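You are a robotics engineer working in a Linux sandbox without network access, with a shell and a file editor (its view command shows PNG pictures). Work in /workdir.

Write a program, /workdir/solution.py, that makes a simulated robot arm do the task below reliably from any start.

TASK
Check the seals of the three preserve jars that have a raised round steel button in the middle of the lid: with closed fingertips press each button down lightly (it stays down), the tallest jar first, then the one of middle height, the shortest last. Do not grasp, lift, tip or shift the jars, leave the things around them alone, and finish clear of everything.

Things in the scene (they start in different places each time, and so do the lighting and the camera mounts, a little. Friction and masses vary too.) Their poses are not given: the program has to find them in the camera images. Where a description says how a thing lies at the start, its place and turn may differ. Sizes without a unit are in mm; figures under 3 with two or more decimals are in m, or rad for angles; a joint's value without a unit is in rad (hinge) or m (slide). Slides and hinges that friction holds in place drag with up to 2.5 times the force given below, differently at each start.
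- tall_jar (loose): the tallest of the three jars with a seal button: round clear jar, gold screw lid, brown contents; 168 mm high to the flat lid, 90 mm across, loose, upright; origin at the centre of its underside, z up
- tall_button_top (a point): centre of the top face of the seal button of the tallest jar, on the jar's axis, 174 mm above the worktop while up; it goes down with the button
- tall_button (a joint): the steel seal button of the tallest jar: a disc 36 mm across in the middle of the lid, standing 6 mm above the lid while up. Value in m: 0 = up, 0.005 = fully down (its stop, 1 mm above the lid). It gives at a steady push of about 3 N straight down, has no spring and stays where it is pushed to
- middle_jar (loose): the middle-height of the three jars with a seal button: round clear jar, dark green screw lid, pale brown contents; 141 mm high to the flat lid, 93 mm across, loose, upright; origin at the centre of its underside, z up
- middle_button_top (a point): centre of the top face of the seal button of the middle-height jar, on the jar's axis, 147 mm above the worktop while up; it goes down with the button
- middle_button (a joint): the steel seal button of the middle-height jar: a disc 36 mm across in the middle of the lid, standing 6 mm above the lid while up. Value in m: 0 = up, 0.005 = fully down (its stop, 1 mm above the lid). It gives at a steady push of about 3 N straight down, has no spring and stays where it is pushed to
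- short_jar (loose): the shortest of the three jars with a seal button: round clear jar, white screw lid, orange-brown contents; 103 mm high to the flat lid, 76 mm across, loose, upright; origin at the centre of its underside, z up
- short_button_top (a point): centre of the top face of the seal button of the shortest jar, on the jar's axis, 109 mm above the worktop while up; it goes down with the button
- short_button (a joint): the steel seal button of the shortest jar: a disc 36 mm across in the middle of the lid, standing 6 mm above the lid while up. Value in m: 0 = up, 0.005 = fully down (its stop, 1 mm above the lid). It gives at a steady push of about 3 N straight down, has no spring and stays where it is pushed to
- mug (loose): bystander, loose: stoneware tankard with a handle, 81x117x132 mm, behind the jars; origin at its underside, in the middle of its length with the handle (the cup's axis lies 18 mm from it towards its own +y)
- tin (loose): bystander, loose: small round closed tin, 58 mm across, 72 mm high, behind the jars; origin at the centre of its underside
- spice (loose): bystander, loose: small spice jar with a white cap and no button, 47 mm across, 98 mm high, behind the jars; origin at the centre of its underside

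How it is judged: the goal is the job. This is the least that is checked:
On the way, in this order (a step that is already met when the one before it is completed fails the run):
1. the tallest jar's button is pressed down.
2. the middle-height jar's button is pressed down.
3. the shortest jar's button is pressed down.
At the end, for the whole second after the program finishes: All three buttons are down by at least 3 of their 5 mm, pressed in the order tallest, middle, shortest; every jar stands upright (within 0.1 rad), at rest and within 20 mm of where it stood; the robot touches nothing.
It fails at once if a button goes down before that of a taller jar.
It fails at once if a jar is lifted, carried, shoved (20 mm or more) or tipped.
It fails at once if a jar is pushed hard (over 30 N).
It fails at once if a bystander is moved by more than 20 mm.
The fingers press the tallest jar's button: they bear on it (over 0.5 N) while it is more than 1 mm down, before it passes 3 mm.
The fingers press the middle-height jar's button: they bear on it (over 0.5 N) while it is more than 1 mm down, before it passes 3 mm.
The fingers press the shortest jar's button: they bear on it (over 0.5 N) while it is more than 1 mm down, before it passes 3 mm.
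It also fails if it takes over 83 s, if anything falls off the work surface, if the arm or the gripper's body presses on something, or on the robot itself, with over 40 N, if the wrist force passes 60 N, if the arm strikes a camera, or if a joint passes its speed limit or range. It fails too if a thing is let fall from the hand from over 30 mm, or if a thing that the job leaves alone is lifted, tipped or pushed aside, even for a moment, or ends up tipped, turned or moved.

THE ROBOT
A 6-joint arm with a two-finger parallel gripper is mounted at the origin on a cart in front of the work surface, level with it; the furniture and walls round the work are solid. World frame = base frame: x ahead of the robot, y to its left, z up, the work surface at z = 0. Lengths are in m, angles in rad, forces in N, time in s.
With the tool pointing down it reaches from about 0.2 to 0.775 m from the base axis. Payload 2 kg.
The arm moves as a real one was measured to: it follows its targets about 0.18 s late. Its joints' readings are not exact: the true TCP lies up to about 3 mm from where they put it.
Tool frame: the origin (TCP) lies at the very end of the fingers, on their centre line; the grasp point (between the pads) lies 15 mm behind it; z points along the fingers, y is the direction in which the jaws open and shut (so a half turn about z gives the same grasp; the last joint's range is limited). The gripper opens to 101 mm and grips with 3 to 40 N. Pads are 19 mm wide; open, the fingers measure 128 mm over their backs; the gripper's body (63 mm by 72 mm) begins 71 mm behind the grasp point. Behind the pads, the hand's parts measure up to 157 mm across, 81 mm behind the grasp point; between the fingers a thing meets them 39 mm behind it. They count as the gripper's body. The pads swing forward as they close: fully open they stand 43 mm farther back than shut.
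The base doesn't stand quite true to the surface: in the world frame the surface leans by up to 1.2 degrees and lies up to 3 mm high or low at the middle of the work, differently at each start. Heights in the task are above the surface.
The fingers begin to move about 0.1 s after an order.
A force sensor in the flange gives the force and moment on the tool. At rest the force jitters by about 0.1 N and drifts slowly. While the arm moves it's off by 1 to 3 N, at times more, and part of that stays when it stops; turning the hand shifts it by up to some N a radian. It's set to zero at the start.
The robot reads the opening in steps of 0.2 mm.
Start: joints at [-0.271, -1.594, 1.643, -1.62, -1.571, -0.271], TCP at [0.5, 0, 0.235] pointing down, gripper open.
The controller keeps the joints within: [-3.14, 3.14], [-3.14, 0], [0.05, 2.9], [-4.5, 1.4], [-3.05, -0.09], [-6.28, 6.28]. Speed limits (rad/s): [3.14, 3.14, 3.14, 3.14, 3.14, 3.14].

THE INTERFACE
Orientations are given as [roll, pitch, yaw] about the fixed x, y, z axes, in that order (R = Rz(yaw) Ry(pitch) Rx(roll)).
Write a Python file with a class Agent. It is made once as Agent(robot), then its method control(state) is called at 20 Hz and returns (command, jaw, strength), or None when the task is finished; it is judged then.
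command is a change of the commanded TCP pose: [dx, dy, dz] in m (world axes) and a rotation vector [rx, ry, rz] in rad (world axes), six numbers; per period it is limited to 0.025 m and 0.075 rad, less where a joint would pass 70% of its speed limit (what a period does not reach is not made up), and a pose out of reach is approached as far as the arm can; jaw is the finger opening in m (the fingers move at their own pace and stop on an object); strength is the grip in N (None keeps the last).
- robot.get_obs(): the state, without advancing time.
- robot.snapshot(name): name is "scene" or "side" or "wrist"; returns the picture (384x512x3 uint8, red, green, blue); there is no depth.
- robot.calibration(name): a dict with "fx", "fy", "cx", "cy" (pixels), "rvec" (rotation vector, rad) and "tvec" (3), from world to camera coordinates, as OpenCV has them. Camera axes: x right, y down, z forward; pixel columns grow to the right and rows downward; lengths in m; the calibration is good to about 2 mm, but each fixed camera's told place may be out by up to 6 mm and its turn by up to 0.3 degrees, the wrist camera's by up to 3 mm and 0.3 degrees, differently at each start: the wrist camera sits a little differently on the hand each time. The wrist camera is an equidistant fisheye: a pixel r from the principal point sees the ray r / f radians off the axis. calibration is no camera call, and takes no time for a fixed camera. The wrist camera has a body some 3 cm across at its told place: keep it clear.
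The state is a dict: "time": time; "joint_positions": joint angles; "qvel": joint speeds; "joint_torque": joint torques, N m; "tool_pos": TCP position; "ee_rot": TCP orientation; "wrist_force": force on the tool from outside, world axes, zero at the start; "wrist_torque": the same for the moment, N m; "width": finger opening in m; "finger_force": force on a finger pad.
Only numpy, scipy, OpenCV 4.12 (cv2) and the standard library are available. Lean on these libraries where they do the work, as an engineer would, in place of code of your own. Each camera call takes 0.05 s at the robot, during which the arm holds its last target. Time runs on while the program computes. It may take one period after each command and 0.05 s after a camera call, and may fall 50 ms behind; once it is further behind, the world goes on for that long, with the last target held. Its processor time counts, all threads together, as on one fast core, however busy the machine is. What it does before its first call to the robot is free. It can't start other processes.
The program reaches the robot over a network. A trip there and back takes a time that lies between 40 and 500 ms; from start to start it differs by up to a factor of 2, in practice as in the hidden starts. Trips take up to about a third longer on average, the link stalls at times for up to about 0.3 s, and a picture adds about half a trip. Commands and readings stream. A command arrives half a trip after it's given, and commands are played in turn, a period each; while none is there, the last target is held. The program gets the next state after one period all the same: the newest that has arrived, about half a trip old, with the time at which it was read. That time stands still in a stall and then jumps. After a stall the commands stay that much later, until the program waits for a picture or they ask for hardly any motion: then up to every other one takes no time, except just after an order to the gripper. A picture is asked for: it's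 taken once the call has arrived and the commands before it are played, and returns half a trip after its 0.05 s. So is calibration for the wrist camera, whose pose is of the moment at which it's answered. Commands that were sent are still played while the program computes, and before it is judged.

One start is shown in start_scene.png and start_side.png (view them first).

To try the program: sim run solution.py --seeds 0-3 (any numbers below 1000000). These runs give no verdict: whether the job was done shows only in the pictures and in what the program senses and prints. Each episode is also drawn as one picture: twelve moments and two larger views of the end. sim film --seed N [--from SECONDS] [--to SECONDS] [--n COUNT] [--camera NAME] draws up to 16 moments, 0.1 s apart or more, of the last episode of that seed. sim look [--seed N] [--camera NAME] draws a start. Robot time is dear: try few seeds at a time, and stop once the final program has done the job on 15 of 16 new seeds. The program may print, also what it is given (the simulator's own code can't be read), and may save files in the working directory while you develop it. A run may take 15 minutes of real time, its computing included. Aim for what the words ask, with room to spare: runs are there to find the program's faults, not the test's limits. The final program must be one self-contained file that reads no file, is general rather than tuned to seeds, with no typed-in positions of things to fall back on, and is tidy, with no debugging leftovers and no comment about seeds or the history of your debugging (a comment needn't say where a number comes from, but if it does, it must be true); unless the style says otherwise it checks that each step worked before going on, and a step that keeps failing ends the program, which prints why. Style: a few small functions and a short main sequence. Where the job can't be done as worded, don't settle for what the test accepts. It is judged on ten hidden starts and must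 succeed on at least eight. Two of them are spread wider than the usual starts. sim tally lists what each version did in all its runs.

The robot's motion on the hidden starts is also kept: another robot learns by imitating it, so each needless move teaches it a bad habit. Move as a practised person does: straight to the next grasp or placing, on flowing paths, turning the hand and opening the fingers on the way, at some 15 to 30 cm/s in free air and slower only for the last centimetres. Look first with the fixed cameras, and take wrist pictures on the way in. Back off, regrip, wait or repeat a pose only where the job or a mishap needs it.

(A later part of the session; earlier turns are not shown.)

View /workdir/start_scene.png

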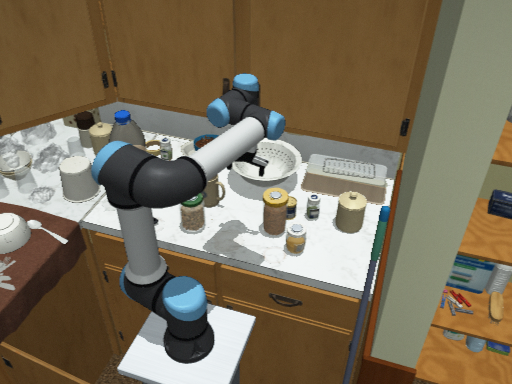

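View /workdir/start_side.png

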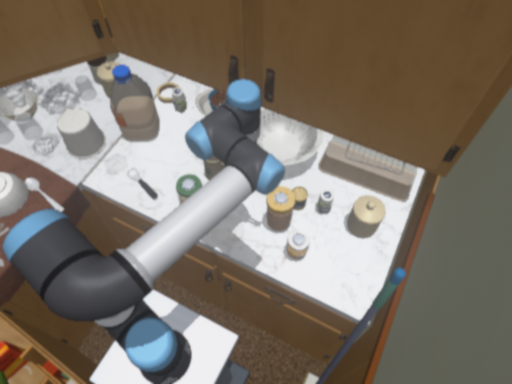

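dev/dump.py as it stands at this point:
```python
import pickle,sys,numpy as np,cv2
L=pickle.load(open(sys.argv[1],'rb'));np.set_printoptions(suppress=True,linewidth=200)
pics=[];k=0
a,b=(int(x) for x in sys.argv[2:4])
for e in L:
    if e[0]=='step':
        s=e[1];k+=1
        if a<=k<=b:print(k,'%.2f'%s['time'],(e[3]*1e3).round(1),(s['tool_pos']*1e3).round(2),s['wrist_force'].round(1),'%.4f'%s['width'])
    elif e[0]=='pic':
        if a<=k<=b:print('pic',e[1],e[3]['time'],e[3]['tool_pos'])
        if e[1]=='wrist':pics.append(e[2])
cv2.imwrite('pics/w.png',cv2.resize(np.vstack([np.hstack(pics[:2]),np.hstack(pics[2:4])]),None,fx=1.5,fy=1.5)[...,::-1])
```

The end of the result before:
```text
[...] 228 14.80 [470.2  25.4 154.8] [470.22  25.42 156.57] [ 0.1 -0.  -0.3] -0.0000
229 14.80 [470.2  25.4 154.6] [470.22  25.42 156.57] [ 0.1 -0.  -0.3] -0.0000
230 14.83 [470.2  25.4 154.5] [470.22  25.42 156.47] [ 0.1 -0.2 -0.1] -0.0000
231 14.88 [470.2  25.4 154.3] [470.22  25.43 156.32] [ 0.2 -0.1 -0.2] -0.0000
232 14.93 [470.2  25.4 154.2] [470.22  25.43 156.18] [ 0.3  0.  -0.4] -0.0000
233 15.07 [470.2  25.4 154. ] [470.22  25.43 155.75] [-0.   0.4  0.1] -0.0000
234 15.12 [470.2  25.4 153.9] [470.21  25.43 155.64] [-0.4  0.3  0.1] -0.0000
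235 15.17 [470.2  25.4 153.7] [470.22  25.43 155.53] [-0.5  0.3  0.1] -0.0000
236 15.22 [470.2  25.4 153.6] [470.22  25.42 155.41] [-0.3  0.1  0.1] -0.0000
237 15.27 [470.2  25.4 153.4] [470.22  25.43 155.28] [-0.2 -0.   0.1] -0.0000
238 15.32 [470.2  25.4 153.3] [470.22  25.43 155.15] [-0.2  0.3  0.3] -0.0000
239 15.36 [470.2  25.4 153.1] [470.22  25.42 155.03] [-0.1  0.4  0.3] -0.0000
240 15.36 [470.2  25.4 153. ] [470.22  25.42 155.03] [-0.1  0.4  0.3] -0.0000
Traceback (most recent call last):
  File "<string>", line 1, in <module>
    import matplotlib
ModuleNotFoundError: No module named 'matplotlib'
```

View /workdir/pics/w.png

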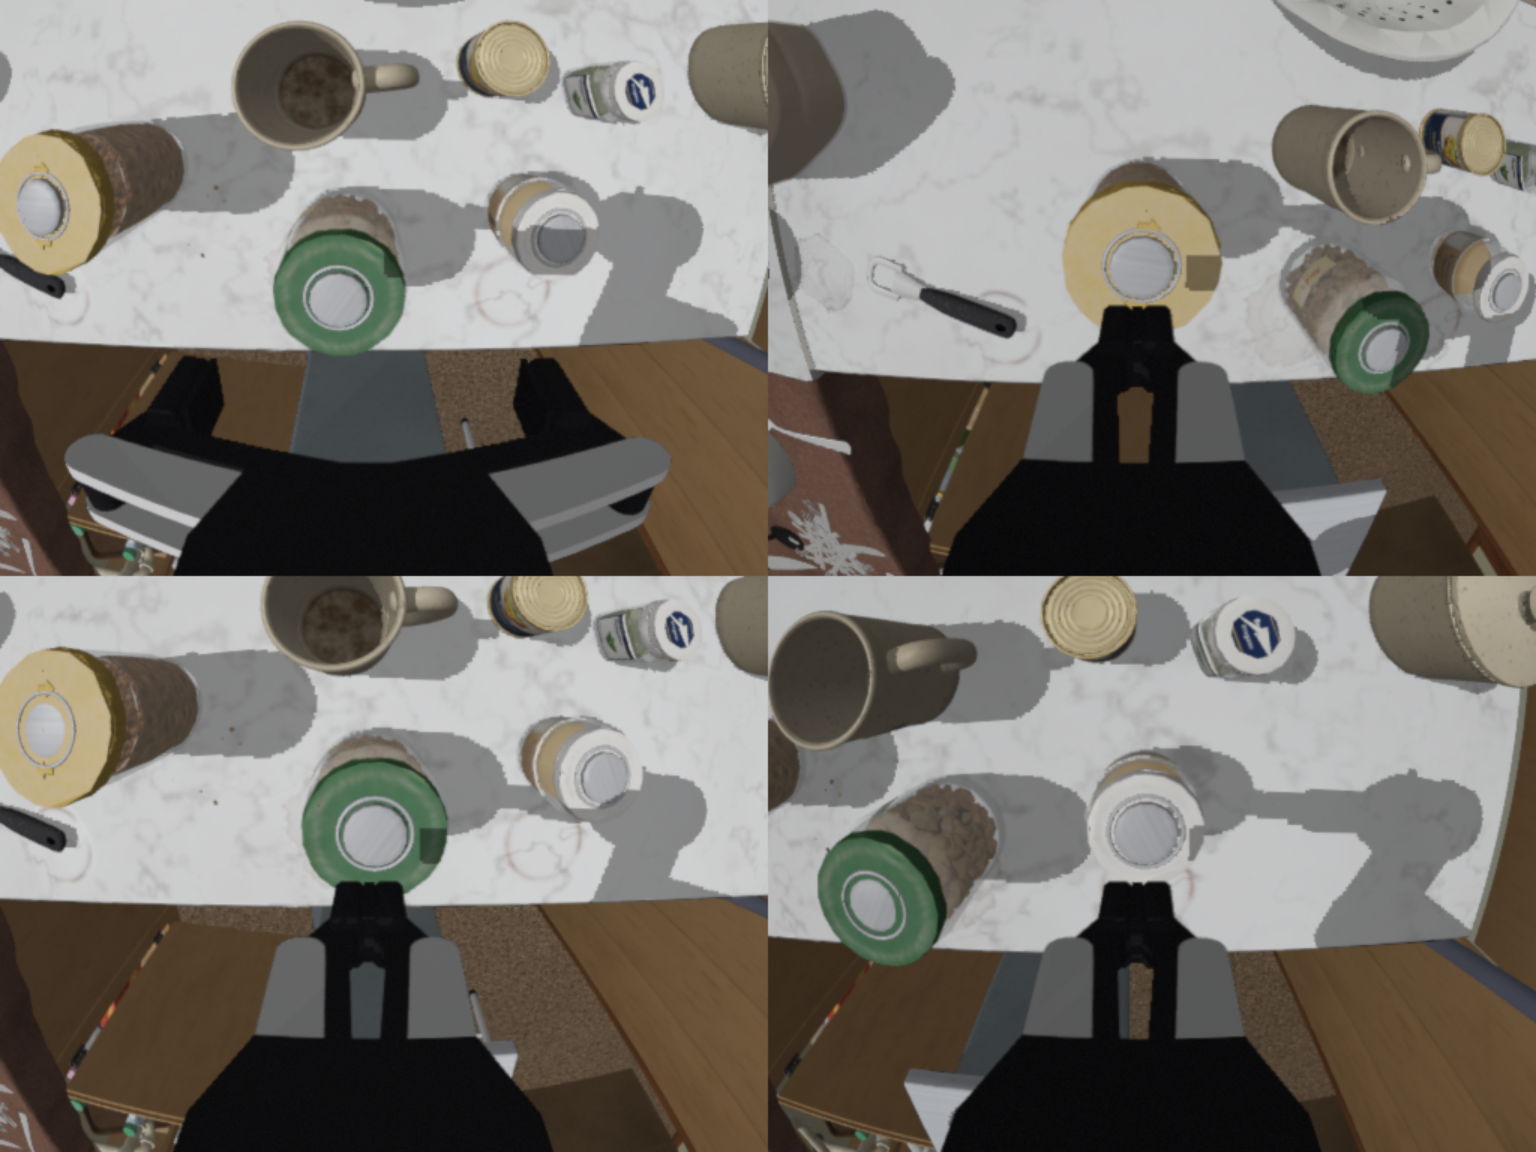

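```bash
cd /workdir; python3 dev/dump.py data/run_631bbe.pkl 240 600 | awk 'NR%3==0' | cut -c1-110; python3 - <<'E'
import pickle,cv2,numpy as np
d=pickle.load(open('data/start_000.pkl','rb'))
cv2.imwrite('pics/z.png',np.vstack([cv2.resize(np.clip(d[n][0][:180].astype(int)*1.8,0,255).astype('u1'),None,fx=3,fy=3,interpolation=2) for n in('scene','side')])[...,::-1])
E
```

View /workdir/pics/z.png

```text
242 15.43 [470.2  25.4 152.7] [470.21  25.43 154.84] [0.4 0.3 0.5] -0.0000
245 15.68 [470.2  25.4 152.2] [470.22  25.43 154.09] [0.1 0.5 0.7] -0.0000
248 15.82 [470.2  25.4 151.8] [470.22  25.42 153.64] [-0.3  0.5  0.5] -0.0000
251 15.97 [470.2  25.4 151.3] [470.22  25.43 153.21] [-0.1  0.2  0.8] -0.0000
254 16.12 [470.2  25.4 150.9] [470.22  25.42 152.77] [-0.5  0.3  1.2] -0.0000
257 16.21 [470.2  25.4 150.4] [470.22  25.43 152.49] [0.2 0.1 0.9] -0.0000
260 16.32 [470.2  25.4 150. ] [470.22  25.43 152.17] [ 0.1 -0.   0.7] -0.0000
263 16.54 [470.2  25.4 149.5] [470.22  25.43 151.49] [ 0.4 -0.3  0.5] -0.0000
266 16.71 [470.2  25.4 149.1] [470.21  25.42 150.99] [ 0.2 -0.2  0.2] -0.0000
269 16.79 [470.2  25.4 148.6] [470.22  25.42 150.76] [ 0.2 -0.6  0.1] -0.0000
272 16.98 [470.2  25.4 148.2] [470.21  25.43 150.16] [ 0.1 -0.6 -0.1] -0.0000
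275 17.12 [470.2  25.4 147.7] [470.22  25.42 149.77] [ 0.1 -0.3 -0. ] -0.0000
278 17.32 [470.2  25.4 147.3] [470.21  25.43 149.23] [-0.1 -0.3 -0.2] -0.0000
281 17.47 [470.2  25.4 146.8] [470.22  25.42 148.8 ] [-0.2 -0.5 -0.7] -0.0000
284 17.59 [470.2  25.4 146.4] [470.21  25.43 148.42] [ 0.4 -0.6 -0.5] -0.0000
287 17.77 [470.2  25.4 145.9] [470.21  25.43 147.87] [-0.  -0.6 -0.1] -0.0000
290 17.90 [470.2  25.4 145.5] [470.21  25.43 147.5 ] [-0.3 -0.4 -0.1] -0.0000
293 17.96 [470.2  25.4 145. ] [470.24  25.42 147.35] [-0.7 -0.4  1.8] 0.0000
296 18.23 [470.2  25.4 144.6] [470.33  25.44 146.83] [-1.5  0.2  5.9] 0.0000
299 18.32 [470.2  25.4 144.1] [470.33  25.43 146.55] [-1.4  0.6  5.8] 0.0000
302 18.45 [470.2  25.4 143.7] [470.34  25.44 146.16] [-1.7  0.6  6. ] 0.0000
305 18.67 [470.2  25.4 143.2] [470.34  25.44 145.51] [-1.5  0.5  5.7] 0.0000
308 18.81 [470.2  25.4 142.8] [470.34  25.44 145.08] [-1.7  0.7  5.7] 0.0000
311 18.93 [470.2  25.4 142.3] [470.33  25.45 144.74] [-1.6  0.9  5.4] 0.0000
314 18.97 [470.2  25.4 141.9] [470.34  25.44 144.61] [-1.7  1.3  5.5] 0.0000
317 19.27 [470.2  25.4 141.4] [470.34  25.46 143.7 ] [-1.8  0.9  5.5] 0.0000
320 19.43 [470.2  25.4 141. ] [470.34  25.46 143.23] [-1.4  0.7  5.1] 0.0000
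323 19.57 [470.2  25.4 140.5] [470.35  25.45 142.79] [-1.8  1.   5.1] 0.0000
326 19.72 [470.2  25.4 140.1] [470.35  25.46 142.36] [-1.6  0.4  5.4] 0.0000
329 19.85 [470.2  25.4 139.6] [470.48  25.43 142.15] [-2.6  0.6  9.7] 0.0000
332 20.01 [470.2  25.4 139.6] [470.7   25.38 142.03] [-3.2  0.9 14.4] 0.0000
335 20.17 [470.2  25.4 139.6] [470.92  25.31 141.92] [-4.4  0.7 19.6] 0.0000
338 20.30 [470.2  25.4 139.6] [471.11  25.26 141.82] [-5.2  0.9 23.9] 0.0000
341 20.47 [470.2  25.4 140.9] [471.33  25.19 141.73] [-5.6  1.  28.2] 0.0002
344 20.62 [470.4  24.4 157.4] [471.4   25.18 141.71] [-5.7  0.8 29.1] 0.0002
347 20.75 [472.2  14.3 191.9] [471.42  25.18 141.71] [-5.8  0.9 29.3] 0.0002
350 20.92 [476.9 -12.1 221.7] [471.41  25.18 141.73] [-4.9  0.8 27.4] 0.0002
353 21.04 [483.5 -49.5 234.6] [470.61  25.27 142.66] [-0.2  0.9 -1.4] 0.0000
356 21.20 [490.5 -88.8 229.9] [470.46  23.67 157.84] [-1.3  0.2 -0.9] -0.0000
359 21.32 [ 496.2 -120.8  208.1] [472.32  16.03 182.27] [-0.   1.3  0.4] -0.0000
362 21.50 [ 497.9 -130.7  184.5] [477.51 -10.55 215.65] [ 0.7  1.3 -0.2] -0.0000
365 21.68 [ 498. -131.  179.] [484.82 -51.27 230.95] [-0.7 -0.4  1.3] -0.0000
367 22.63 [ 498.  -131.   178.3] [ 497.99 -131.    179.04] [-0.2 -1.1 -0.1] -0.0000
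370 22.75 [ 497.6 -131.1  169.5] [ 498.   -131.    179.02] [-0.1 -1.2 -0. ] -0.0000
373 22.91 [ 497.1 -131.3  150. ] [ 498. -131.  179.] [-0.3 -1.3 -0.1] -0.0000
376 23.08 [ 496.8 -131.5  130.5] [ 498.   -131.    178.79] [-0.1 -1.1  0. ] -0.0000
379 23.25 [ 496.7 -131.5  121.7] [ 497.98 -131.08  176.75] [ 0.1 -0.3  0.8] -0.0000
382 23.33 [ 496.7 -131.5  120.8] [ 497.89 -131.19  172.47] [ 0.3 -0.   1.1] -0.0000
385 23.43 [ 496.7 -131.5  120.4] [ 497.66 -131.33  163.26] [ 0.4 -0.9  0.4] -0.0000
388 23.68 [ 496.7 -131.5  120. ] [ 496.9  -131.47  134.29] [0.2 0.  0.5] -0.0000
391 23.75 [ 496.7 -131.5  119.5] [ 496.75 -131.44  128.16] [0.3 0.  0.1] -0.0000
394 23.99 [ 496.7 -131.5  119.1] [ 496.69 -131.45  121.24] [0.2 0.2 0.2] -0.0000
397 24.15 [ 496.7 -131.5  118.6] [ 496.71 -131.46  120.36] [0.6 0.  0.6] -0.0000
400 24.24 [ 496.7 -131.5  118.2] [ 496.71 -131.47  120.03] [0.7 0.2 0.8] -0.0000
403 24.33 [ 496.7 -131.5  117.7] [ 496.72 -131.47  119.74] [ 0.5 -0.3  0.8] -0.0000
406 24.58 [ 496.7 -131.5  117.3] [ 496.71 -131.47  118.97] [ 0.5 -0.7  0.7] -0.0000
409 24.67 [ 496.7 -131.5  116.8] [ 496.71 -131.46  118.71] [ 0.5 -1.1  0.8] -0.0000
412 24.88 [ 496.7 -131.5  116.4] [ 496.72 -131.48  118.16] [ 0.5 -1.   1.1] -0.0000
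415 25.03 [ 496.7 -131.5  115.9] [ 496.72 -131.47  117.7 ] [ 0.4 -0.9  0.4] -0.0000
418 25.13 [ 496.7 -131.5  115.5] [ 496.72 -131.47  117.4 ] [ 0.6 -0.8  0.6] -0.0000
421 25.30 [ 496.7 -131.5  115. ] [ 496.71 -131.48  116.91] [ 0.3 -0.4 -0.5] -0.0000
424 25.49 [ 496.7 -131.5  114.6] [ 496.71 -131.47  116.4 ] [-0.3 -0.7  0.2] -0.0000
427 25.58 [ 496.7 -131.5  114.1] [ 496.71 -131.48  116.15] [ 0.1 -0.6  0.4] -0.0000
430 25.77 [ 496.7 -131.5  113.7] [ 496.71 -131.46  115.57] [-0.1 -0.8  0.3] -0.0000
433 25.95 [ 496.7 -131.5  113.2] [ 496.71 -131.48  115.05] [ 0.4 -0.6  0.3] -0.0000
436 26.07 [ 496.7 -131.5  112.8] [ 496.71 -131.47  114.67] [ 0.6 -0.8  0.4] -0.0000
439 26.19 [ 496.7 -131.5  112.3] [ 496.71 -131.47  114.31] [ 0.4 -1.1  0.5] -0.0000
442 26.37 [ 496.7 -131.5  111.9] [ 496.72 -131.47  113.8 ] [-0.1 -1.  -0.2] -0.0000
445 26.54 [ 496.7 -131.5  111.4] [ 496.71 -131.47  113.28] [-0.3 -1.4 -0.4] -0.0000
448 26.65 [ 496.7 -131.5  111. ] [ 496.72 -131.47  112.96] [-0.4 -1.7 -0.1] -0.0000
451 26.83 [ 496.7 -131.5  110.5] [ 496.71 -131.48  112.46] [-0.4 -1.6  0.4] -0.0000
454 26.99 [ 496.7 -131.5  110.1] [ 496.72 -131.47  112.04] [-0.7 -1.2  0.2] -0.0000
457 27.14 [ 496.7 -131.5  109.6] [ 496.71 -131.46  111.59] [-0.4 -1.3 -0.1] -0.0000
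460 27.26 [ 496.7 -131.5  109.2] [ 496.72 -131.47  111.25] [-0.5 -1.   0.3] -0.0000
463 27.44 [ 496.7 -131.5  108.7] [ 496.72 -131.48  110.7 ] [-0.6 -1.4  0.2] -0.0000
466 27.58 [ 496.7 -131.5  108.3] [ 496.71 -131.46  110.27] [-0.3 -1.3  0.1] -0.0000
469 27.74 [ 496.7 -131.5  107.8] [ 496.72 -131.47  109.79] [-0.  -0.5  0.5] -0.0000
472 27.87 [ 496.7 -131.5  107.4] [ 496.71 -131.46  109.42] [-0.1 -0.8  0.5] -0.0000
475 28.04 [ 496.7 -131.5  106.9] [ 496.71 -131.48  108.9 ] [ 0.2 -0.7  0.1] -0.0000
478 28.16 [ 496.7 -131.5  106.5] [ 496.71 -131.47  108.54] [ 0.3 -0.5  0. ] -0.0000
481 28.28 [ 496.7 -131.5  106. ] [ 496.72 -131.47  108.17] [-0.1 -0.7  0.3] -0.0000
484 28.47 [ 496.7 -131.5  105.6] [ 496.72 -131.46  107.63] [ 0.4 -0.7  0.2] -0.0000
487 28.60 [ 496.7 -131.5  105.1] [ 496.81 -131.5   107.42] [-0.7 -0.   5. ] 0.0000
490 28.78 [ 496.7 -131.5  104.7] [ 496.9  -131.55  107.06] [-0.4 -0.1  6.3] 0.0000
493 28.93 [ 496.7 -131.5  104.2] [ 496.9  -131.55  106.63] [-0.4  0.5  6.2] 0.0000
496 29.05 [ 496.7 -131.5  103.8] [ 496.9  -131.55  106.25] [-0.6  0.1  6.3] 0.0000
499 29.23 [ 496.7 -131.5  103.3] [ 496.91 -131.55  105.71] [-1.  -0.3  6.5] 0.0000
502 29.37 [ 496.7 -131.5  102.9] [ 496.91 -131.54  105.3 ] [-1.1  0.1  6.2] 0.0000
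505 29.52 [ 496.7 -131.5  102.4] [ 496.9  -131.53  104.85] [-1.6 -0.1  6.3] 0.0000
508 29.60 [ 496.7 -131.5  102. ] [ 496.91 -131.53  104.6 ] [-1.6  0.   6.4] 0.0000
511 29.73 [ 496.7 -131.5  101.5] [ 496.91 -131.53  104.2 ] [-1.4  0.2  6.2] 0.0000
514 29.90 [ 496.7 -131.5  101.1] [ 496.91 -131.53  103.71] [-1.9  0.   6. ] 0.0000
517 30.14 [ 496.7 -131.5  100.6] [ 496.92 -131.52  102.99] [-1.4  0.3  6. ] 0.0000
520 30.27 [ 496.7 -131.5  100.2] [ 496.92 -131.52  102.6 ] [-1.6  0.3  6.2] 0.0000
523 30.44 [ 496.7 -131.5   99.9] [ 497.05 -131.59  102.26] [-2.   0.5 10.3] 0.0000
526 30.57 [ 496.7 -131.5   99.9] [ 497.22 -131.7   102.18] [-2.5  0.5 13.5] 0.0000
529 30.63 [ 496.7 -131.5   99.9] [ 497.3  -131.75  102.12] [-3.3  0.7 15.9] 0.0000
532 30.81 [ 496.7 -131.5   99.9] [ 497.53 -131.88  102.  ] [-3.3  1.2 21. ] 0.0000
535 31.02 [ 496.7 -131.5  103.8] [ 497.79 -132.04  101.88] [-4.1  1.1 26.5] 0.0000
538 31.18 [ 496.7 -131.5  126. ] [ 497.85 -132.08  101.86] [-4.4  1.1 27.2] 0.0000
541 31.33 [ 496.7 -131.5  162.2] [ 497.87 -132.08  101.86] [-4.1  1.3 27.3] 0.0000
544 31.48 [ 496.7 -131.5  190.9] [ 497.72 -131.99  102.14] [ 1.9 -1.2  9.9] 0.0000
547 31.57 [ 496.7 -131.5  199.7] [ 496.65 -131.44  104.33] [-0.4 -1.3 -1.8] -0.0000
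```

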